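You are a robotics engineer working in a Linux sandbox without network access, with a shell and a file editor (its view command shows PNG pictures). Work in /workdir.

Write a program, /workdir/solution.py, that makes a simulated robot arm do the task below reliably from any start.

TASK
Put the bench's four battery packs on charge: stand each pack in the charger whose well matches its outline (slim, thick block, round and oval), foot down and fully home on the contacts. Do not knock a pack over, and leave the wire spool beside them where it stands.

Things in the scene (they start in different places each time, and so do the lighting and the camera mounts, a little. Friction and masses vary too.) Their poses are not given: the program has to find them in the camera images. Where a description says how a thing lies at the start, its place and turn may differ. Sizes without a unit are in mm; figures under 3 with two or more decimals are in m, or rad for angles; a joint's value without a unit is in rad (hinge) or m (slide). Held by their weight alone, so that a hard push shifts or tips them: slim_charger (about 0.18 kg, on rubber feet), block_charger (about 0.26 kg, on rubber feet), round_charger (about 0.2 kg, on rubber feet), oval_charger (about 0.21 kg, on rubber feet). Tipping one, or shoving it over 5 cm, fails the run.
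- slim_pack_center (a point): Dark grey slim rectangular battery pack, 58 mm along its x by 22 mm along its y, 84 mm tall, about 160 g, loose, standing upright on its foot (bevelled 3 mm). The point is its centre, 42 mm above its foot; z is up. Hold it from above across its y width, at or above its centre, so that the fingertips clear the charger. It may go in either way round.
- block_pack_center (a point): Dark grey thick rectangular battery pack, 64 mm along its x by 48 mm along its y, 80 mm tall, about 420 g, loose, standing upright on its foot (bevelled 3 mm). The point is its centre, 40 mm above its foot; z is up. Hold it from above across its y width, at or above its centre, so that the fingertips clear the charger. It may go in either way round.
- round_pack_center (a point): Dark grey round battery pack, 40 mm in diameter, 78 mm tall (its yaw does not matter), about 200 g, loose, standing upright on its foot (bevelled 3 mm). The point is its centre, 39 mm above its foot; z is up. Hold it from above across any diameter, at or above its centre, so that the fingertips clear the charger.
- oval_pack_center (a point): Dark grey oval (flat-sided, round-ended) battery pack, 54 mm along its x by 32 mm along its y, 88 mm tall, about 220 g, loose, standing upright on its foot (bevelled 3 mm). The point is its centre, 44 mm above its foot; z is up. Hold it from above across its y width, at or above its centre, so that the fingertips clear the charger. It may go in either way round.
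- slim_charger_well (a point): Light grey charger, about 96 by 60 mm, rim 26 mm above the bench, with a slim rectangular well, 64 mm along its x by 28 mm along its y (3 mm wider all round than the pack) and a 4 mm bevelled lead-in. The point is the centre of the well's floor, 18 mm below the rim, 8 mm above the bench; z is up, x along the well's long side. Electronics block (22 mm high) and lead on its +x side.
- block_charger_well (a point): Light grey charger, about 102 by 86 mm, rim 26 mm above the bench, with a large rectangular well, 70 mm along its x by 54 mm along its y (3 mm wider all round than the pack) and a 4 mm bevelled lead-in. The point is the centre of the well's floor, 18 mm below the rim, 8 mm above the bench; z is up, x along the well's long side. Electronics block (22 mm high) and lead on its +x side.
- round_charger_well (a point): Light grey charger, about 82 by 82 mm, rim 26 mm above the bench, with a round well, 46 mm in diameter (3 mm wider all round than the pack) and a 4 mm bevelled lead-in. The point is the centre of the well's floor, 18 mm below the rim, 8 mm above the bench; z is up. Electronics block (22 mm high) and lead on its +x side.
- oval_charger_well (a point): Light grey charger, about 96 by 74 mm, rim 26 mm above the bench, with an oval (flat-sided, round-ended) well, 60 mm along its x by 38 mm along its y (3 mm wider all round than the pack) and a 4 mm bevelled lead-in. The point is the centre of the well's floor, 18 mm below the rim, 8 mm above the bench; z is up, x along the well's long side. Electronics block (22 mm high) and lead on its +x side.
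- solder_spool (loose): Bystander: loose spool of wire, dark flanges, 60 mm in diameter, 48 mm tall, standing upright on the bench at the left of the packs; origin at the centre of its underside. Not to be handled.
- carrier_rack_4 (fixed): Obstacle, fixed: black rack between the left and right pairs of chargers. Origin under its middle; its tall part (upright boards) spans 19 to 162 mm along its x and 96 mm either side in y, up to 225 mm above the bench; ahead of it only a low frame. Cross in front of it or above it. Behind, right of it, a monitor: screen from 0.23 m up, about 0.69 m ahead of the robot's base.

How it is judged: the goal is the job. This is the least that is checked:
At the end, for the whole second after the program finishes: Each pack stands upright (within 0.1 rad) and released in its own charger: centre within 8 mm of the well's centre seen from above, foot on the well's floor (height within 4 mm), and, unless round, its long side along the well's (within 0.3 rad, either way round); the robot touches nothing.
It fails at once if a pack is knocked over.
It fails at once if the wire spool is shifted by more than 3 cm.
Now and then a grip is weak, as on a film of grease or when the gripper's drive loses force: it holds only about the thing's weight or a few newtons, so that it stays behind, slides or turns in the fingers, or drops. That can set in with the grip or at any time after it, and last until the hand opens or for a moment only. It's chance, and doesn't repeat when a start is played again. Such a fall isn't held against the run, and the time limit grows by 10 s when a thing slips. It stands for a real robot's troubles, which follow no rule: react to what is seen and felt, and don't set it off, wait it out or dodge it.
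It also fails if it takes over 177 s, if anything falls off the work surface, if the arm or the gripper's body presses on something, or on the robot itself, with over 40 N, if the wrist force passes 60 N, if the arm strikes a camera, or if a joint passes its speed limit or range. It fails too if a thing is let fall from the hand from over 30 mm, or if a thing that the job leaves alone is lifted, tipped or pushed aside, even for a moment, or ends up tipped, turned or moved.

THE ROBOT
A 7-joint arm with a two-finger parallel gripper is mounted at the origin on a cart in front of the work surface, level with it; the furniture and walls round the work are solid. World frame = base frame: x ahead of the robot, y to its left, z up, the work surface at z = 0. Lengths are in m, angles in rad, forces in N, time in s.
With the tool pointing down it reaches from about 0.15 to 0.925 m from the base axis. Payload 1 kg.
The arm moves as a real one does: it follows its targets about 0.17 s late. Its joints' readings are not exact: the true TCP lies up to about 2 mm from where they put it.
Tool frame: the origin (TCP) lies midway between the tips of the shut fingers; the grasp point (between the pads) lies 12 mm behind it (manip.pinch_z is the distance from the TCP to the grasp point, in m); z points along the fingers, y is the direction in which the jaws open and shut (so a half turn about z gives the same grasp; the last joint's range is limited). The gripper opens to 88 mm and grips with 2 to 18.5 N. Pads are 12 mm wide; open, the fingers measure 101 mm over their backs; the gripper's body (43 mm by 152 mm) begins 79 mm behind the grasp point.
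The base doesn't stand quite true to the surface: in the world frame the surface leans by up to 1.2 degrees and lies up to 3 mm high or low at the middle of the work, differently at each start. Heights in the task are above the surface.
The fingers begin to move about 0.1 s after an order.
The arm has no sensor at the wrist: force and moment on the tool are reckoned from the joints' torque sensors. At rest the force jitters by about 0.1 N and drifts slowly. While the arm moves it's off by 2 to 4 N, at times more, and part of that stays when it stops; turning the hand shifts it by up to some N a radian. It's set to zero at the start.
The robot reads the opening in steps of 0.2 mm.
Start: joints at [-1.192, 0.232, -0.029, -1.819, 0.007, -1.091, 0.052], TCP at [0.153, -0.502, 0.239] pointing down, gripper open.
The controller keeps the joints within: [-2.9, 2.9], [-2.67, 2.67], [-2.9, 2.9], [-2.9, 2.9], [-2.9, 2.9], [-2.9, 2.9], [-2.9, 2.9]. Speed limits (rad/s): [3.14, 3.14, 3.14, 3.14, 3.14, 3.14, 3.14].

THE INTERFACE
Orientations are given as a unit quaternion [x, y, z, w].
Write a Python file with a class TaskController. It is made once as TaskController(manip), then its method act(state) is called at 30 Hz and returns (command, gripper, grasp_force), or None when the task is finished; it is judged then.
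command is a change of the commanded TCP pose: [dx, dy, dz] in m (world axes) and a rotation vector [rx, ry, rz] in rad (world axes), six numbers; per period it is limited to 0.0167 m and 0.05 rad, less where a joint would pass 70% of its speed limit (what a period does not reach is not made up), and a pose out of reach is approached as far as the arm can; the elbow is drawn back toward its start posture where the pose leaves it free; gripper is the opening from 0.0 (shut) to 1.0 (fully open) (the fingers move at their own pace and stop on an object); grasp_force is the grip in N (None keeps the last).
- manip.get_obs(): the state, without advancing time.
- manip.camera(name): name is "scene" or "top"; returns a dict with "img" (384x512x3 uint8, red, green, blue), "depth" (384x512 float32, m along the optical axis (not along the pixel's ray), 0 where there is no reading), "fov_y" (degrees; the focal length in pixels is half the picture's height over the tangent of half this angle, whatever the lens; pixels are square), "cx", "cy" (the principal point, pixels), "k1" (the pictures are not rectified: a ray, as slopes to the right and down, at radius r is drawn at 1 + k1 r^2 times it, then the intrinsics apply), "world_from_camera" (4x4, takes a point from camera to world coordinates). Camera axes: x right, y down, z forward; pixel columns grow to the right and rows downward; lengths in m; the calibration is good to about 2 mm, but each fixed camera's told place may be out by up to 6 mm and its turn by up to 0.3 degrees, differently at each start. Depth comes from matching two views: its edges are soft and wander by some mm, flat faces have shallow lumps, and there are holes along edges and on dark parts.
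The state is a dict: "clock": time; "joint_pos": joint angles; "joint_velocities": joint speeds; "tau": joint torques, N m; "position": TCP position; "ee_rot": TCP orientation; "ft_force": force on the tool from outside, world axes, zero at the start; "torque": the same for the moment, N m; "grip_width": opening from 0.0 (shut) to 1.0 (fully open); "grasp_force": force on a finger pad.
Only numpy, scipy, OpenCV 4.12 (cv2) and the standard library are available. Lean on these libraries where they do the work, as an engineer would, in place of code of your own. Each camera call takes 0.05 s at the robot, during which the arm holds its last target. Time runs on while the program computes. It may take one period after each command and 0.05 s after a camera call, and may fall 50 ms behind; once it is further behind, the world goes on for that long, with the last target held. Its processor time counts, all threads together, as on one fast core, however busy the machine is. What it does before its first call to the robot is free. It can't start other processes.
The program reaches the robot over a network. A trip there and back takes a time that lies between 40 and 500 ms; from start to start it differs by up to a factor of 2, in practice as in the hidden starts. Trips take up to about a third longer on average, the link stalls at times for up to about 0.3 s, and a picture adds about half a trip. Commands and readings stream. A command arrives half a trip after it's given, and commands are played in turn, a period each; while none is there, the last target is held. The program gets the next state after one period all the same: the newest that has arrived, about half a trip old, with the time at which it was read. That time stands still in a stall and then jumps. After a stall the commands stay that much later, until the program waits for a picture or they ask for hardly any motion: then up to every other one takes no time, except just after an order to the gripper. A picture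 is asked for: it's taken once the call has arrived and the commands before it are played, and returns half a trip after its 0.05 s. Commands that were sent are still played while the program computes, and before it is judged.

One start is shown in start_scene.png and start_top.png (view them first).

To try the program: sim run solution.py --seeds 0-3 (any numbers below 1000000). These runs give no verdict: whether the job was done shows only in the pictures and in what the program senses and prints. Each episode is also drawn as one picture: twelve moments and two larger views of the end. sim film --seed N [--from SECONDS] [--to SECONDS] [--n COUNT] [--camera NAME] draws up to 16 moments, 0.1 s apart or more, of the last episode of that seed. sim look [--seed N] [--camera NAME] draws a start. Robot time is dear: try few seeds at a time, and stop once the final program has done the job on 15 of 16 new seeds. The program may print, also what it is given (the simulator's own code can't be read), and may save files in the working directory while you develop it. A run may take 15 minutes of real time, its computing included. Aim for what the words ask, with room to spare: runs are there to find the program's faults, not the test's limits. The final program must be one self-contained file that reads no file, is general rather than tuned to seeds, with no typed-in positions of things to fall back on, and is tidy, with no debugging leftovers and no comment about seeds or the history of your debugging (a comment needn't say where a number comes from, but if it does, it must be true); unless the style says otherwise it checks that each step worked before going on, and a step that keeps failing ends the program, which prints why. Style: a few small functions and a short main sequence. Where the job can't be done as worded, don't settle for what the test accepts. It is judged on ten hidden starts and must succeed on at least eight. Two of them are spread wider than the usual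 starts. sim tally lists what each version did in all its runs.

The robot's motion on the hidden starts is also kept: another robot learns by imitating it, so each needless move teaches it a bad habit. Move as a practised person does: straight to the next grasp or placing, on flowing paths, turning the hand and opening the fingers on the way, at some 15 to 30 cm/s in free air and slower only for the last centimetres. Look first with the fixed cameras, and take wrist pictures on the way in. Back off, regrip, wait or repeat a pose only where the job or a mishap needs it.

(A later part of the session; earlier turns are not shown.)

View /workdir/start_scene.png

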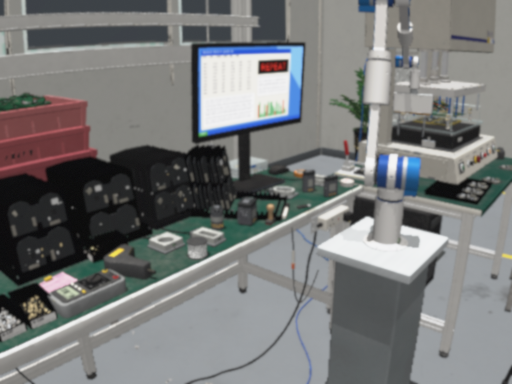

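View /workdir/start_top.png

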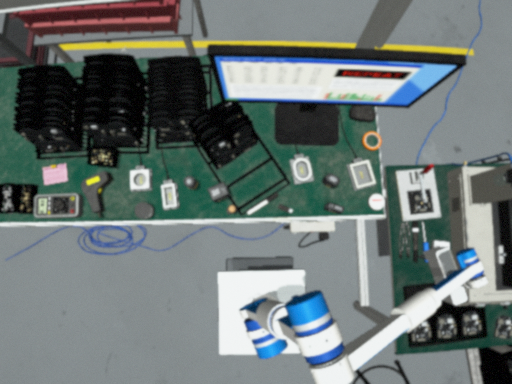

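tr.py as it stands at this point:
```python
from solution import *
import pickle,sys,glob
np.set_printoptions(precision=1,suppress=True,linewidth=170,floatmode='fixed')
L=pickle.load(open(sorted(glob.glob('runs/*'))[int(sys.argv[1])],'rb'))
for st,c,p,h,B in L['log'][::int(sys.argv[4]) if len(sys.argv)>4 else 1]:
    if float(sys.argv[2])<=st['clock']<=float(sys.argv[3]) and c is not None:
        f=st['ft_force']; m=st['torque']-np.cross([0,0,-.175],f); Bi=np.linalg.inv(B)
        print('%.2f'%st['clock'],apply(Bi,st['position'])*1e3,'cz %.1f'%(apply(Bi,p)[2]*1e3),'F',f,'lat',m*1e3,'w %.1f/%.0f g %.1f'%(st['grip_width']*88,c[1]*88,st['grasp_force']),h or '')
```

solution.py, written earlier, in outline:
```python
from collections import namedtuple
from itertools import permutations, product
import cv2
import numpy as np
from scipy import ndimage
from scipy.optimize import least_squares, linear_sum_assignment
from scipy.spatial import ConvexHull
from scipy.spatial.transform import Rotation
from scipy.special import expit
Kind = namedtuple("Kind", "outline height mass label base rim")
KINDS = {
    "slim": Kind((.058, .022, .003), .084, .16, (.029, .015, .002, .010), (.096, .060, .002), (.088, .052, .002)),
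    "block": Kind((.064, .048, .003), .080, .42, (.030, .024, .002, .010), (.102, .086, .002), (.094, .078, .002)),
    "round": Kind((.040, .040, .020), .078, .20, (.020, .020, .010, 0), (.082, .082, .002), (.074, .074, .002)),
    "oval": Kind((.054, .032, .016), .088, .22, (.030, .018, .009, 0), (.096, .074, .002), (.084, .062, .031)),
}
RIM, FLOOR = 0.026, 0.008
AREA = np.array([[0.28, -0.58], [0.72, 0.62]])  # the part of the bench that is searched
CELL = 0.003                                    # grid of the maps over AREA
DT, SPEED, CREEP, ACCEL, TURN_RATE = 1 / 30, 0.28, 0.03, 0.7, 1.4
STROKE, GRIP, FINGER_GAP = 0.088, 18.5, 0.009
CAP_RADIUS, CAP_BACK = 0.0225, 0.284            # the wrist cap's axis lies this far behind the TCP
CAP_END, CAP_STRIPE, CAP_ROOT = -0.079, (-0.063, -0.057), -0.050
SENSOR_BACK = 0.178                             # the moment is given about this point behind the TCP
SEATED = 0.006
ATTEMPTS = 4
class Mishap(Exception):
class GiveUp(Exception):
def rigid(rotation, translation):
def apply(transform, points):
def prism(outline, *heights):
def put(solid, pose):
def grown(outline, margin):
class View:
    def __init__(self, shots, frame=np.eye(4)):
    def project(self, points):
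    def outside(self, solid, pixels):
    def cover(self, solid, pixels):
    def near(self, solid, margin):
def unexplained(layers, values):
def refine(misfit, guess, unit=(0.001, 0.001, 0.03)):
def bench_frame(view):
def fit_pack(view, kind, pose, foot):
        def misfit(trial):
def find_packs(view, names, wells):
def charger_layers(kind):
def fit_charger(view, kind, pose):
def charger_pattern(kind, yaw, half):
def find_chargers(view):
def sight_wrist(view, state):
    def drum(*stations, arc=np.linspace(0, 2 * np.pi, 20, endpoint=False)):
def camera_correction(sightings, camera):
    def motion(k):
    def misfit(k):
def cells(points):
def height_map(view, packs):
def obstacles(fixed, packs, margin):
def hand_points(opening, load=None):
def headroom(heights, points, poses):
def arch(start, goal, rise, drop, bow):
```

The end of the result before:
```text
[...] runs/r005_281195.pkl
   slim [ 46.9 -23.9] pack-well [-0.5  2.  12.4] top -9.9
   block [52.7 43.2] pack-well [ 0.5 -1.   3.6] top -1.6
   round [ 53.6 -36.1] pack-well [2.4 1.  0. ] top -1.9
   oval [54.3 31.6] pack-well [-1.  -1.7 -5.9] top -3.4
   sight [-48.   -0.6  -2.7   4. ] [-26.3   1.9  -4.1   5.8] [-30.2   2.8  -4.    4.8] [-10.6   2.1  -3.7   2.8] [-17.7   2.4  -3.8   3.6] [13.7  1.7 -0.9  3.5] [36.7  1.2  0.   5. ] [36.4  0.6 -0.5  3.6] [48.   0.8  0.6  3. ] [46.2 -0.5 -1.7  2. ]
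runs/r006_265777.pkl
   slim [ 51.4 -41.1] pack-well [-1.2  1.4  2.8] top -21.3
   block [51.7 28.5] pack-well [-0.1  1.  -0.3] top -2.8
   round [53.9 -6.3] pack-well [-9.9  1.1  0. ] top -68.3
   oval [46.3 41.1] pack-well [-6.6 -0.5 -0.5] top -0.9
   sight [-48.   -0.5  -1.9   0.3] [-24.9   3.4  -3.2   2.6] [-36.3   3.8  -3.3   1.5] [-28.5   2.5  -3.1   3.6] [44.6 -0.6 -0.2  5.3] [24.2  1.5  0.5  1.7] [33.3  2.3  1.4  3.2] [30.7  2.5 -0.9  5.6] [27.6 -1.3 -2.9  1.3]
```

```bash
cd /workdir; ls runs; python3 tr.py 6 5.2 8.2 1; echo; python3 tr.py 6 25.2 27.5 1;  sim film --seed 5 --from 8.6 --to 10.1 --n 6 --camera top
```

View /workdir/pics/film_17_5.png

View /workdir/pics/film_17_7.png

```text
r000_299515.pkl
r001_277792.pkl
r002_251366.pkl
r003_295160.pkl
r004_258513.pkl
r005_281195.pkl
r006_265777.pkl
5.22 [ 503.8 -392.7  102.6] cz 76.7 F [-2.1  0.4 -1.2] lat [ -38.5 -103.4   87.5] w 21.9/0 g 18.4 slim
5.26 [ 506.3 -396.6  101.3] cz 74.9 F [-1.9  0.8 -0.4] lat [ -37.6 -144.2  118.5] w 21.9/0 g 18.4 slim
5.29 [ 508.6 -400.1   99.6] cz 73.9 F [-2.0  0.5 -0.8] lat [ -28.0 -129.8   92.6] w 21.9/0 g 18.4 slim
5.33 [ 510.5 -403.1   97.4] cz 72.9 F [-1.0  0.6 -0.9] lat [-39.3 -74.2  97.4] w 21.9/0 g 18.4 slim
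5.36 [ 511.9 -405.5   94.5] cz 71.9 F [-1.5  0.5 -0.5] lat [ -12.4 -128.9   95.4] w 21.9/0 g 18.4 slim
5.39 [ 513.1 -407.4   91.3] cz 70.9 F [-0.7  0.8 -0.9] lat [-33.6 -43.1 106.0] w 21.9/0 g 18.4 slim
5.42 [ 513.8 -408.7   88.0] cz 69.9 F [-0.9  1.0 -1.8] lat [-79.8 -36.2 104.4] w 21.9/0 g 18.4 slim
5.45 [ 514.4 -409.2   85.7] cz 68.9 F [-0.8  1.2 -1.4] lat [-71.5 -42.0  99.7] w 21.9/0 g 18.4 slim
5.49 [ 515.2 -409.6   82.2] cz 67.9 F [-1.8  1.5 -1.8] lat [-110.4  -77.0  148.6] w 21.9/0 g 18.4 slim
5.53 [ 515.6 -409.9   79.8] cz 66.9 F [-1.2  1.8 -1.6] lat [-120.4  -55.2  152.1] w 21.9/0 g 18.4 slim
5.56 [ 515.7 -410.3   77.9] cz 65.9 F [-2.2  1.6 -1.5] lat [-101.2 -136.0  169.9] w 21.9/0 g 18.4 slim
5.59 [ 515.7 -410.7   76.4] cz 64.9 F [-2.2  1.3 -1.4] lat [ -74.7 -138.0  144.3] w 21.9/0 g 18.4 slim
5.62 [ 515.8 -411.0   75.0] cz 63.9 F [-1.8  0.8 -1.2] lat [ -52.4 -116.5  110.0] w 21.9/0 g 18.4 slim
5.66 [ 515.8 -411.2   73.9] cz 62.9 F [-1.4  0.5 -1.0] lat [ -31.2 -103.6   70.6] w 21.9/0 g 18.4 slim
5.68 [ 515.8 -411.4   73.0] cz 61.9 F [-1.0  0.7 -0.8] lat [-28.9 -90.8  85.8] w 21.9/0 g 18.4 slim
5.72 [ 515.9 -411.5   71.7] cz 60.9 F [-1.2  0.7 -0.5] lat [ -37.8 -115.4   95.9] w 21.9/0 g 18.4 slim
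5.76 [ 516.0 -411.6   70.6] cz 59.9 F [-1.0  1.1 -0.2] lat [ -50.7 -131.9   93.8] w 21.9/0 g 18.4 slim
5.78 [ 516.0 -411.6   69.8] cz 58.9 F [-0.9  1.2 -0.2] lat [ -46.5 -129.1  104.9] w 21.9/0 g 18.4 slim
5.82 [ 516.0 -411.6   68.7] cz 57.9 F [-0.9  1.1 -0.5] lat [-50.8 -95.2  92.8] w 21.9/0 g 18.4 slim
5.85 [ 516.1 -411.6   67.7] cz 57.0 F [-1.3  1.3 -0.8] lat [-73.1 -96.6 122.6] w 21.9/0 g 18.4 slim
5.88 [ 516.1 -411.6   66.6] cz 56.2 F [-0.8  1.3 -0.7] lat [-64.6 -71.2 100.2] w 21.9/0 g 18.4 slim
5.92 [ 516.1 -411.6   65.3] cz 55.5 F [-1.0  1.4 -0.4] lat [ -69.7 -112.0  132.8] w 21.9/0 g 18.4 slim
5.95 [ 516.2 -411.6   64.5] cz 54.8 F [-1.5  0.8 -0.6] lat [ -42.8 -129.2  105.7] w 21.9/0 g 18.4 slim
5.99 [ 516.2 -411.6   63.2] cz 54.2 F [-1.1  0.8 -0.4] lat [ -27.6 -114.5   81.7] w 21.9/0 g 18.4 slim
6.03 [ 516.2 -411.6   62.2] cz 62.2 F [-2.2  1.2  3.2] lat [  -9.7 -133.3   91.4] w 21.9/0 g 18.4 slim
6.06 [ 516.0 -411.7   61.8] cz 62.2 F [-4.3  3.0  9.7] lat [  74.7 -333.9  146.5] w 21.9/0 g 18.4 slim
6.09 [ 516.1 -411.8   61.8] cz 62.2 F [-5.5  4.1 11.9] lat [ 117.6 -307.1  177.4] w 21.9/0 g 18.4 slim
6.12 [ 516.1 -411.8   61.7] cz 62.2 F [-6.5  5.0 14.1] lat [ 138.6 -330.4  200.5] w 21.9/0 g 18.4 slim
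6.15 [ 516.1 -411.9   61.6] cz 62.2 F [-7.3  5.5 16.0] lat [ 154.9 -357.4  213.8] w 21.9/0 g 18.4 slim
6.19 [ 516.0 -412.0   61.4] cz 62.2 F [-8.2  5.9 17.6] lat [ 173.7 -403.7  235.6] w 21.9/0 g 18.5 slim
6.22 [ 516.1 -412.0   61.5] cz 62.6 F [-7.3  5.7 15.6] lat [ 120.5 -350.1  225.8] w 21.9/0 g 18.5 slim
6.26 [ 516.2 -412.0   61.6] cz 63.7 F [-6.3  4.9 12.0] lat [ 111.9 -271.9  198.4] w 21.9/0 g 18.5 slim
6.29 [ 516.2 -412.0   61.8] cz 64.8 F [-5.3  3.6  8.4] lat [  67.3 -252.7  173.1] w 21.9/0 g 18.5 slim
6.33 [ 516.2 -411.9   61.9] cz 65.2 F [-4.2  3.0  6.3] lat [  39.4 -222.3  162.0] w 21.9/0 g 18.5 slim
6.36 [ 516.2 -411.9   62.0] cz 65.2 F [-3.6  2.4  4.8] lat [  25.6 -223.1  153.4] w 21.9/0 g 18.4 slim
6.39 [ 516.2 -411.8   62.1] cz 65.2 F [-3.1  2.0  3.3] lat [   7.1 -195.3  136.0] w 21.9/0 g 18.4 slim
6.42 [ 516.2 -411.8   62.2] cz 65.2 F [-2.6  1.5  2.2] lat [ -10.3 -189.9  123.4] w 21.9/0 g 18.4 slim
6.46 [ 516.2 -411.8   62.3] cz 65.2 F [-1.9  0.8  0.8] lat [ -20.4 -187.2  102.9] w 21.9/0 g 18.5 slim
6.49 [ 516.2 -411.7   62.4] cz 64.2 F [-1.5  0.8 -0.1] lat [ -26.0 -167.6  105.0] w 21.9/0 g 18.5 slim
6.52 [ 516.1 -411.6   62.5] cz 63.2 F [-1.4  0.7 -0.2] lat [  -8.0 -153.7   86.1] w 21.9/0 g 18.5 slim
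6.56 [ 515.9 -411.3   62.8] cz 62.2 F [-1.4  1.0 -0.2] lat [ -51.7 -132.0   86.0] w 21.9/0 g 18.5 slim
6.59 [ 515.8 -411.2   63.2] cz 61.2 F [-1.1  0.8 -0.1] lat [ -35.8 -143.2   77.2] w 21.9/0 g 18.5 slim
6.62 [ 515.8 -411.4   63.5] cz 60.2 F [-1.0  0.9  0.3] lat [ -21.7 -146.7   80.7] w 21.9/0 g 18.5 slim
6.66 [ 515.4 -411.8   64.1] cz 59.2 F [-0.4  1.0  0.1] lat [-29.7 -97.7  78.0] w 21.9/0 g 18.5 slim
6.69 [ 515.1 -412.4   64.4] cz 58.2 F [-0.3  1.5 -0.2] lat [-66.2 -75.9 107.8] w 21.9/0 g 18.5 slim
6.72 [ 514.7 -412.9   64.5] cz 57.3 F [-0.3  1.3 -0.5] lat [-71.8 -51.0  96.5] w 21.9/0 g 18.5 slim
6.76 [ 514.3 -413.2   64.5] cz 56.4 F [-0.6  1.1 -0.5] lat [-49.3 -55.2  77.0] w 21.9/0 g 18.5 slim
6.79 [ 514.2 -413.5   64.5] cz 55.7 F [-0.7  1.1 -0.7] lat [-50.8 -77.6  83.3] w 21.9/0 g 18.5 slim
6.82 [ 514.3 -413.8   64.5] cz 55.0 F [-0.3  1.1 -0.3] lat [-55.5 -69.1  71.1] w 21.9/0 g 18.5 slim
6.86 [ 514.4 -414.0   63.9] cz 54.4 F [-0.4  1.2 -0.3] lat [-62.5 -61.3  95.7] w 21.9/0 g 18.5 slim
6.88 [ 514.4 -414.0   63.6] cz 53.9 F [-0.4  1.1 -0.3] lat [-49.2 -74.7  80.6] w 21.9/0 g 18.5 slim
6.92 [ 514.5 -414.1   62.4] cz 53.4 F [-0.8  0.8 -0.3] lat [ -16.5 -102.3   81.7] w 21.9/0 g 18.5 slim
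6.96 [ 514.4 -414.2   61.7] cz 61.7 F [-2.9  1.5  6.7] lat [  59.8 -286.1   80.8] w 21.9/0 g 18.4 slim
6.99 [ 514.4 -414.3   61.4] cz 61.7 F [-4.1  2.9 10.2] lat [  88.4 -326.8  130.4] w 21.9/0 g 18.5 slim
7.02 [ 514.4 -414.3   61.3] cz 61.7 F [-4.9  3.7 11.8] lat [  75.1 -322.7  144.1] w 21.9/0 g 18.5 slim
7.06 [ 514.5 -414.4   61.2] cz 61.7 F [-6.0  4.5 14.5] lat [ 126.3 -362.4  173.8] w 21.9/0 g 18.5 slim
7.09 [ 514.4 -414.5   61.0] cz 61.7 F [-6.8  5.1 16.2] lat [ 127.6 -378.9  176.5] w 21.9/0 g 18.5 slim
7.12 [ 514.4 -414.5   60.9] cz 61.7 F [-7.2  5.4 17.7] lat [ 173.2 -416.1  195.2] w 21.9/0 g 18.5 slim
7.16 [ 514.4 -414.5   60.9] cz 61.7 F [-6.5  5.0 15.5] lat [ 137.3 -372.4  172.5] w 21.9/25 g 18.5 
7.19 [ 514.5 -414.5   61.1] cz 61.7 F [-5.3  4.1 11.2] lat [ 115.4 -294.5  168.7] w 21.9/28 g 18.5 
7.22 [ 514.5 -414.4   61.4] cz 61.7 F [-4.0  2.9  7.6] lat [  69.7 -251.9  131.4] w 21.9/31 g 18.5 
7.26 [ 514.5 -414.3   61.6] cz 61.7 F [-3.2  2.2  5.7] lat [  38.3 -216.3  111.8] w 21.9/34 g 18.5 
7.29 [ 514.5 -414.3   61.7] cz 61.7 F [-2.5  1.8  4.4] lat [  15.0 -197.5  105.7] w 21.9/37 g 18.5 
7.33 [ 514.5 -414.2   61.8] cz 61.7 F [-2.2  1.6  3.4] lat [  -0.8 -177.9  102.0] w 21.9/40 g 18.5 
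7.35 [ 515.2 -414.4   61.5] cz 62.6 F [-1.8  1.3  2.8] lat [  -8.0 -165.7   93.1] w 21.9/40 g 18.5 
7.67 [ 515.1 -413.9   62.0] cz 63.8 F [-0.9  0.8  1.3] lat [ -18.5 -123.9   82.7] w 39.6/40 g 0.0 
7.70 [ 515.1 -413.9   62.1] cz 65.0 F [-0.9  0.8  1.3] lat [ -23.3 -124.0   83.0] w 39.8/40 g 0.0 
7.73 [ 515.0 -413.9   62.1] cz 67.6 F [-0.9  0.9  1.3] lat [ -35.0 -123.0   80.4] w 40.0/40 g 0.0 
7.77 [ 515.0 -413.9   62.1] cz 70.9 F [-0.9  0.8  1.3] lat [ -16.7 -129.0   79.9] w 40.0/40 g 0.0 
7.80 [ 515.0 -413.9   62.1] cz 75.0 F [-0.8  0.9  1.3] lat [ -22.2 -119.0   87.7] w 40.0/40 g 0.0 
7.83 [ 514.9 -413.8   62.1] cz 79.9 F [-0.9  0.9  1.1] lat [ -20.4 -117.2   78.4] w 40.0/40 g 0.0 
7.87 [ 514.8 -413.8   62.2] cz 85.6 F [-0.8  0.8  1.1] lat [ -14.7 -118.5   71.0] w 40.0/40 g 0.0 
7.90 [ 514.7 -413.7   62.4] cz 92.0 F [-1.0  0.7  0.8] lat [ -16.1 -131.3   68.8] w 40.0/40 g 0.0 
7.93 [ 514.6 -413.6   63.1] cz 99.2 F [-1.2  0.9  0.4] lat [-34.5 -99.8  77.0] w 40.0/40 g 0.0 
7.97 [ 514.5 -413.5   64.3] cz 106.5 F [-1.2  0.9  0.5] lat [ -37.4 -116.0   92.7] w 40.0/40 g 0.0 
8.00 [ 514.4 -413.5   66.1] cz 113.2 F [-1.1  0.5 -0.1] lat [-38.5 -81.4  63.8] w 40.0/40 g 0.0 
8.03 [ 514.3 -413.5   68.6] cz 119.1 F [-0.6  0.3 -0.3] lat [-24.4 -18.8  38.0] w 40.0/40 g 0.0 
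8.06 [ 514.3 -413.5   71.1] cz 124.0 F [-0.3  0.2 -0.8] lat [-51.1  17.9  24.4] w 40.0/40 g 0.0 
8.10 [ 514.3 -413.5   76.1] cz 127.9 F [-1.5  1.0 -1.0] lat [-88.6 -49.3 104.7] w 40.0/40 g 0.0 
8.13 [ 514.4 -413.6   81.0] cz 130.8 F [-2.0  0.3 -1.2] lat [-70.0 -62.3  87.8] w 40.0/40 g 0.0 
8.17 [ 514.5 -413.6   86.7] cz 133.0 F [-1.7 -0.2 -1.4] lat [-35.8 -37.7  33.3] w 40.0/50 g 0.0 
8.20 [ 514.6 -413.7   92.9] cz 134.5 F [-1.8 -0.3 -1.3] lat [-20.1 -28.1  35.2] w 40.0/50 g 0.0 

25.22 [401.6 268.0 111.4] cz 81.2 F [-1.7  0.4  0.5] lat [   1.9 -122.8   91.8] w 58.0/58 g 0.0 
25.25 [394.9 267.0 110.8] cz 73.8 F [-1.6  0.9  0.8] lat [ -34.4 -142.5  105.0] w 58.0/58 g 0.0 
25.27 [390.4 266.4 110.2] cz 66.5 F [-1.8  1.1  0.6] lat [ -52.8 -133.7  140.8] w 58.0/58 g 0.0 
25.32 [384.1 265.5 108.4] cz 60.0 F [-1.4  1.1  1.9] lat [  14.8 -174.8  109.1] w 58.0/58 g 0.0 
25.35 [379.9 265.1 106.2] cz 54.3 F [-1.1  0.8  2.0] lat [  26.3 -150.8   78.2] w 58.0/58 g 0.0 
25.38 [376.8 264.8 103.2] cz 49.4 F [-1.4  0.5  1.2] lat [  32.1 -141.7   89.1] w 58.0/58 g 0.0 
25.41 [374.9 264.6 100.7] cz 45.2 F [-1.5  0.2  2.1] lat [  68.3 -179.0   73.4] w 58.0/58 g 0.0 
25.45 [372.7 264.4  95.3] cz 41.8 F [-1.6  0.3  2.5] lat [  80.4 -200.4   89.6] w 58.0/58 g 0.0 
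25.48 [371.5 264.3  90.0] cz 39.2 F [-1.4  0.4  2.6] lat [  81.5 -188.8   87.0] w 58.0/58 g 0.0 
25.52 [370.6 264.1  84.0] cz 38.0 F [-2.5  0.9  2.3] lat [  40.8 -254.4  168.5] w 58.0/58 g 0.0 
25.55 [369.9 263.9  77.6] cz 36.7 F [-2.4  0.4  1.8] lat [  69.6 -229.4  137.5] w 58.0/58 g 0.0 
25.58 [369.3 263.7  71.3] cz 35.5 F [-1.6  0.2  1.5] lat [  56.1 -168.4   87.9] w 58.0/58 g 0.0 
25.62 [368.9 263.5  65.3] cz 35.5 F [-2.3 -0.0  0.2] lat [  20.3 -151.3  114.8] w 58.0/58 g 0.0 
25.63 [368.7 263.4  62.4] cz 35.5 F [-2.2 -0.2  0.0] lat [  24.1 -140.0  107.1] w 58.0/58 g 0.0 
25.67 [368.4 263.2  57.1] cz 35.5 F [-2.0  0.5  0.2] lat [ -19.0 -144.3  133.7] w 58.0/58 g 0.0 
25.72 [368.1 263.0  50.5] cz 35.5 F [-1.7  0.4  0.3] lat [  -7.6 -118.7  102.8] w 58.0/55 g 0.0 
25.75 [368.0 262.9  47.0] cz 35.5 F [-2.0  0.1  0.3] lat [  22.4 -151.9  116.6] w 58.0/52 g 0.0 
25.77 [368.0 262.9  44.9] cz 35.5 F [-2.4  0.5 -0.0] lat [ -28.4 -160.2  149.2] w 58.0/50 g 0.0 
25.82 [368.0 262.8  42.0] cz 35.5 F [-1.8  0.9  0.1] lat [ -61.4 -113.6  141.5] w 58.0/47 g 0.0 
25.83 [368.0 262.8  41.1] cz 35.5 F [-2.0  0.6  0.1] lat [ -34.6 -139.3  130.3] w 58.0/44 g 0.0 
25.88 [368.1 262.8  39.2] cz 35.5 F [-1.7  0.5 -0.2] lat [ -49.5 -106.3  110.0] w 58.0/42 g 0.0 
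25.92 [368.2 262.8  38.4] cz 35.5 F [-2.0  0.9 -0.0] lat [ -62.7 -125.0  149.6] w 58.0/39 g 0.0 
25.95 [368.2 262.8  37.9] cz 35.5 F [-2.3  0.8 -0.0] lat [ -59.9 -148.8  154.0] w 57.3/36 g 0.0 
25.98 [368.3 262.9  37.6] cz 35.5 F [-2.2  0.8  0.1] lat [ -62.9 -129.0  147.6] w 55.6/0 g 0.0 
26.02 [368.5 262.9  38.0] cz 37.4 F [-2.2  0.8  0.1] lat [ -43.5 -130.8  153.8] w 53.3/0 g 0.0 round
26.34 [368.3 262.5  37.4] cz 38.6 F [-2.6  1.0  3.9] lat [ -76.5 -158.5  175.0] w 39.6/0 g 18.5 round
26.38 [368.3 262.5  37.4] cz 39.8 F [-2.6  1.0  4.4] lat [ -77.6 -156.6  166.9] w 39.6/0 g 18.5 round
26.41 [368.1 262.5  37.2] cz 42.4 F [-2.8  0.9  0.0] lat [ -91.5 -173.2  192.4] w 39.6/0 g 9.3 round
26.44 [368.1 262.4  37.0] cz 45.8 F [-2.4  0.9  0.4] lat [-115.2 -120.4  175.1] w 39.4/0 g 6.9 round
26.48 [368.1 262.4  36.9] cz 49.9 F [-2.4  1.2  0.5] lat [-104.8 -138.9  171.8] w 39.4/0 g 6.5 round
26.51 [368.0 262.4  36.8] cz 54.9 F [-2.2  0.9 -0.2] lat [-113.9 -142.5  162.2] w 39.4/0 g 6.4 round
26.54 [368.0 262.4  36.9] cz 60.5 F [-2.1  1.3 -0.3] lat [ -87.3 -133.7  173.3] w 39.4/0 g 6.3 round
26.57 [367.7 262.2  36.9] cz 67.0 F [-1.5  1.7 -1.0] lat [-104.3  -71.6  161.1] w 39.4/0 g 6.3 round
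26.61 [367.2 262.0  37.4] cz 74.2 F [-1.9  1.2 -1.1] lat [ -75.9 -100.4  139.8] w 39.4/0 g 6.3 round
26.64 [366.9 261.8  38.4] cz 81.6 F [-1.6  0.4 -1.7] lat [-49.8 -59.9  94.6] w 39.4/0 g 6.3 round
26.68 [366.7 261.7  40.2] cz 88.3 F [-1.2  0.5 -2.3] lat [-66.1   8.1  56.7] w 39.4/0 g 6.3 round
26.71 [366.6 261.7  42.8] cz 94.2 F [-1.7  1.4 -2.0] lat [-107.7  -59.3  124.0] w 39.4/0 g 6.3 round
26.74 [366.7 261.7  46.3] cz 99.1 F [-1.8  1.5 -2.0] lat [-135.4  -47.8  147.0] w 39.4/0 g 6.3 round
26.77 [366.9 261.7  50.5] cz 102.9 F [-1.3  1.2 -1.7] lat [-107.7  -30.9  114.2] w 39.4/0 g 6.3 round
26.81 [367.1 261.7  55.5] cz 105.8 F [-1.7  1.3 -2.2] lat [-144.5  -43.4  126.3] w 39.4/0 g 6.3 round
26.82 [367.2 261.8  58.2] cz 108.0 F [-1.3  1.4 -2.4] lat [-158.5  -25.5  119.7] w 39.4/0 g 6.3 round
26.88 [367.4 261.8  67.2] cz 109.4 F [-1.1  0.3 -0.6] lat [-13.1 -68.9  59.1] w 39.3/0 g 6.3 round
26.90 [367.7 261.8  72.0] cz 110.3 F [-1.8  0.1  0.1] lat [  32.2 -117.0   81.8] w 38.9/0 g 6.3 round
26.93 [368.1 261.7  78.4] cz 110.3 F [-1.8  0.4 -0.7] lat [-67.1 -64.3 110.4] w 32.5/88 g 0.0 
26.98 [368.8 261.3  86.1] cz 110.3 F [-2.1  0.3 -0.8] lat [-83.6 -75.9 127.0] w 16.9/88 g 0.0 
26.99 [369.1 261.1  89.0] cz 110.3 F [-2.2  1.2 -0.1] lat [-130.1 -119.8  158.4] w 12.0/88 g 0.0 
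27.04 [370.3 259.5  96.5] cz 110.3 F [-2.0  0.8 -0.6] lat [-122.4  -85.1  123.2] w 4.2/88 g 0.0 
27.07 [371.4 257.6 100.5] cz 110.3 F [-2.0  1.0  0.5] lat [ -90.5 -135.9  125.8] w 2.1/88 g 0.0 
27.11 [373.0 254.7 103.7] cz 110.3 F [-2.9  1.6  0.6] lat [-112.4 -194.9  198.3] w 1.0/88 g 0.0 
27.12 [373.9 253.0 105.0] cz 110.3 F [-2.4  1.2  0.7] lat [ -64.5 -157.4  183.3] w 0.7/88 g 0.0 
27.18 [376.3 248.0 107.8] cz 110.3 F [-1.7  1.2  0.4] lat [ -62.8 -102.9  162.5] w 1.2/88 g 0.0 
27.20 [377.1 245.9 108.7] cz 110.3 F [-1.6  0.3  0.5] lat [  4.7 -96.0 123.7] w 3.5/88 g 0.0 
27.24 [378.1 243.5 109.5] cz 110.3 F [-1.6 -0.0  0.1] lat [  9.0 -79.2 118.1] w 9.4/88 g 0.0 
27.27 [378.6 242.3 109.8] cz 110.3 F [-1.9 -0.3 -0.1] lat [  12.8 -102.4  103.3] w 14.8/88 g 0.0 
27.31 [378.8 241.6 110.0] cz 110.3 F [-1.5 -0.1 -0.0] lat [ -5.9 -89.6  75.9] w 20.7/88 g 0.0 
27.33 [378.9 241.3 110.1] cz 110.3 F [-1.6  0.2 -0.1] lat [-21.9 -84.9 100.6] w 25.2/88 g 0.0 
27.37 [379.0 241.0 110.2] cz 110.3 F [-1.4  0.1 -0.2] lat [-27.5 -72.3  81.0] w 31.3/88 g 0.0 
27.41 [379.1 240.9 110.3] cz 110.3 F [-1.6  0.2 -0.2] lat [-39.5 -86.5  99.7] w 39.1/88 g 0.0 
27.43 [379.2 240.8 110.3] cz 111.5 F [-1.7  0.4 -0.3] lat [-54.5 -87.3 110.6] w 43.8/88 g 0.0 
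27.48 [379.3 240.7 110.4] cz 112.7 F [-1.7  0.3 -0.4] lat [-45.4 -81.0  84.9] w 51.4/88 g 0.0 
picture: /workdir/pics/part_0_5.png
```

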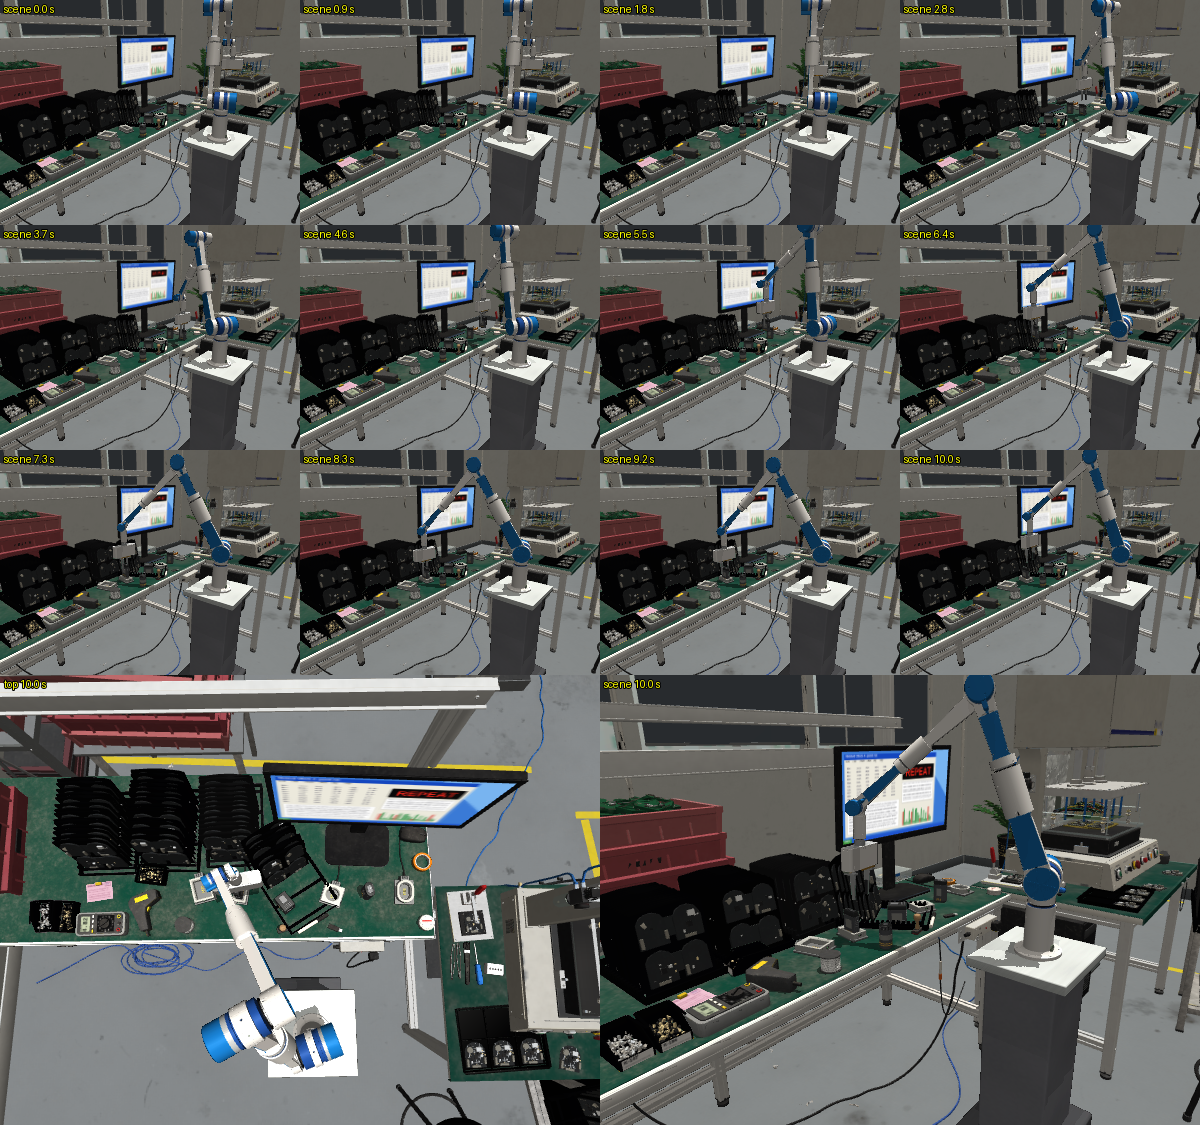

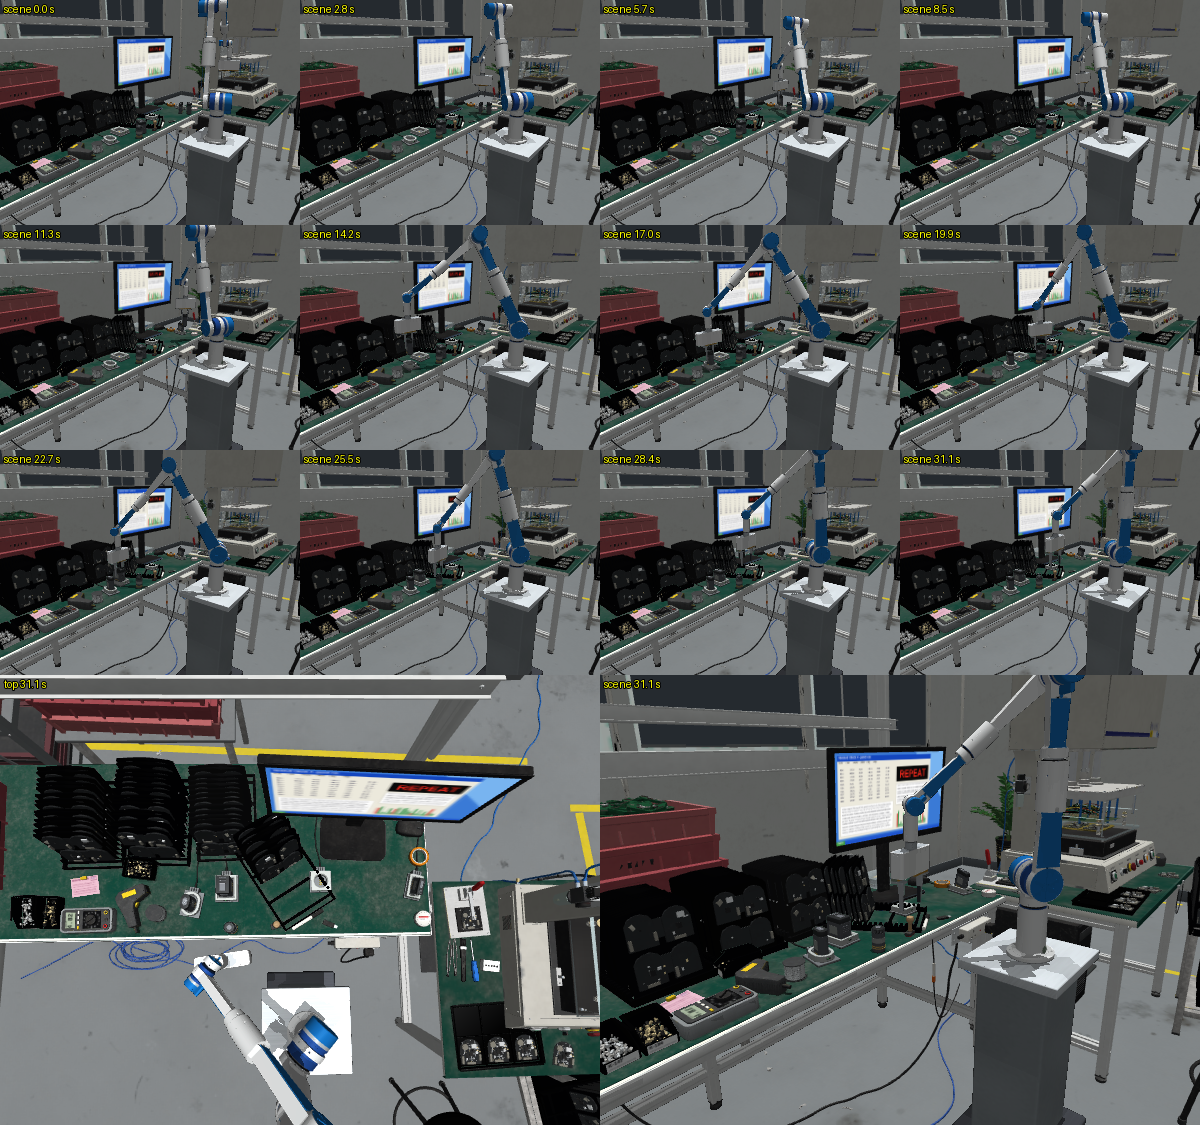

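```bash
cd /workdir; mkdir -p truth; cat > exp.py <<'E'

import pickle, os
def job(robot):
    rec=[]; cam=robot.manip.camera
    def snap(tag):
        sh=[cam('top') for _ in range(1+(tag!='hand'))]; rec.append((tag,sh,robot.manip.get_obs())); return sh
    view=robot.look(2); snap('start')
    wells=find_chargers(view); packs=find_packs(view,list(KINDS),wells); fixed=height_map(view,packs)
    fixed=np.maximum(fixed,cv2.dilate(np.float32(fixed>.11)*.24,np.ones((13,13))))
    p=packs.pop('round'); O=obstacles(fixed,packs,.02); wide=obstacles(fixed,packs,.04); tall=obstacles(fixed,packs,.09)
    g=np.argwhere((wide<.012)&(tall<.12))*CELL+AREA[0]; g=g[(g[:,0]>.375)&(g[:,1]>-.40)&(g[:,0]<.56)]
    h=.036; az=np.arctan2(p[1],p[0])
    yaw=choose_turns('round',p,p,robot.pose(),O,h)[0]
    yield from pick(robot,'round',p,np.r_[p[:2],h,yaw],obstacles(fixed,{**packs,'round':p},.015))
    first=True
    for t in [(.5,-.3),(.38,-.12),(.39,.25),(.52,.38)][::1 if p[1]<0 else -1]:
        s=g[np.linalg.norm(g-t,axis=1).argmin()]; az=np.arctan2(s[1],s[0])
        goal=np.r_[s,robot.pose()[2]+.0005,robot.pose()[3]]
        yield from robot.follow(plan(robot.pose(),goal,O,hand_points(.04,prism(KINDS['round'].outline,-h)),.02))
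        yield from robot.wait(.5); robot.holding=None
        yield from robot.move_fingers(.04,.058); yield from robot.wait(.2)
        if first:
            first=False; goal[3]+=np.pi/2*np.sign(az-goal[3])
            yield from robot.follow(np.linspace(robot.pose(),goal,30)); yield from robot.wait(.3)
            yield from robot.move_fingers(.058,.03); yield from robot.wait(.5); yield from robot.move_fingers(.04,.058); yield from robot.wait(.2)
        snap('hand')
        yield from withdraw(robot); snap('away')
        if len(rec)<9:
            yield from robot.follow(plan(robot.pose(),goal,obstacles(fixed,{**packs,'round':goal[:3]},.015),hand_points(.058),.012)); yield from robot.wait(.3)
            yield from robot.move_fingers(.058,.03); robot.opening=0; yield from robot.wait(.4)
    pickle.dump(rec,open(f'/workdir/truth/t{round(rec[0][1][0]["world_from_camera"][0,3]*1e6)}.pkl','wb'))
E
cat solution.py exp.py > dev2.py; sim run dev2.py --seeds 3,6,7,8 2>&1 | grep -v drawn
cat > tru.py <<'E'
from solution import *
import pickle,glob
np.set_printoptions(precision=1,suppress=True,linewidth=170,floatmode='fixed')
for f in sorted(glob.glob('truth/*')):
    rec=pickle.load(open(f,'rb')); v=View(rec[0][1]); B=bench_frame(v); print(f,'start',sight_wrist(v,rec[0][2])[1]*1e3)
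    for (_,sh,o),(_,sh2,o2) in zip(rec[1::2],rec[2::2]):
        tip=o['position']; v2=View(sh2,B); p=find_packs(v2,['round','oval','slim','block'],{})['round']
        seen=apply(B,np.r_[p[:2],.036]); a,s=sight_wrist(View(sh),o)
        print(tip*100,'true',(seen-tip)*1e3,'cap',s*1e3,'diff',(s-seen+tip)*1e3,'parked',sight_wrist(View(sh2),o2)[1]*1e3,o['joint_pos'][5].round(2))
E
python3 tru.py
```

```text
seed 3: ran (38.5 s, 0.6 s of it while the program computed)
  peaks (forces smoothed over 0.04 s; joint_speed as a share of its limit): {'wrist_N': 3.45, 'joint_speed': 0.38}
seed 6: ran (39.75 s, 0.54 s of it while the program computed)
  peaks (forces smoothed over 0.04 s; joint_speed as a share of its limit): {'wrist_N': 38.17, 'joint_speed': 0.39}
seed 7: ran (40.96 s, 0.54 s of it while the program computed)
  peaks (forces smoothed over 0.04 s; joint_speed as a share of its limit): {'wrist_N': 36.88, 'joint_speed': 0.4}
seed 8: ran (40.87 s, 0.61 s of it while the program computed)
  peaks (forces smoothed over 0.04 s; joint_speed as a share of its limit): {'wrist_N': 4.14, 'joint_speed': 0.39}
4 run
truth/t251366.pkl start [-0.2 -6.1  3.0]
[ 49.5 -29.3   3.0] true [ 2.0 -5.9  1.3] cap [ 3.2 -7.3  3.2] diff [ 1.2 -1.4  1.9] parked [ 1.4 -7.3  1.8] -0.68
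[ 37.5 -11.4   2.9] true [ 121.4 -184.0    1.9] cap [ 2.2 -5.8  2.1] diff [-119.2  178.2    0.2] parked [-1.9 -4.6  0.6] -0.47
[37.0 30.2  3.2] true [ 125.6 -599.4   -0.9] cap [ 2.1 -2.7  2.5] diff [-123.5  596.8    3.3] parked [ 0.8 -3.4 -0.9] -0.56
[43.0 35.9  3.3] true [  66.3 -656.8   -2.6] cap [ 2.0 -1.8 -0.3] diff [-64.3 655.0   2.3] parked [ 0.7 -2.9 -1.2] -0.66
truth/t262123.pkl start [-2.0 -4.2  2.2]
[ 46.2 -24.0   3.7] true [-0.8 -2.1  1.1] cap [ 0.7 -4.2  3.7] diff [ 1.5 -2.1  2.7] parked [-1.9 -3.0  3.7] -0.65
[ 40.5 -11.7   3.8] true [-0.8 -1.7  0.3] cap [ 0.5 -3.9  3.3] diff [ 1.3 -2.1  3.0] parked [-3.5 -2.6  3.2] -0.55
[37.4 29.6  4.0] true [-1.3 -1.0 -1.1] cap [ 2.3 -1.5  3.2] diff [ 3.6 -0.5  4.3] parked [ 0.7 -3.9  4.8] -0.61
[51.8 38.9  3.9] true [-1.3 -2.0 -1.8] cap [ 1.1 -1.3  3.1] diff [2.4 0.6 4.9] parked [ 1.3 -3.2  5.0] -0.81
truth/t265777.pkl start [-0.5 -2.1  0.1]
[52.6 45.1  4.9] true [ 0.8  1.1 -1.1] cap [2.0 0.9 5.9] diff [ 1.2 -0.2  7.0] parked [ 0.2 -2.0  2.4] -0.85
[38.6 25.9  4.4] true [ 1.9  0.9 -1.8] cap [2.4 0.6 4.4] diff [ 0.5 -0.3  6.2] parked [-1.0 -2.5  0.8] -0.57
Traceback (most recent call last):
  File "/workdir/tru.py", line 7, in <module>
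    tip=o['position']; v2=View(sh2,B); p=find_packs(v2,['round','oval','slim','block'],{})['round']
                                         ~~~~~~~~~~~~~~~~~~~~~~~~~~~~~~~~~~~~~~~~~~~~~~~~~^^^^^^^^^
KeyError: 'round'
```

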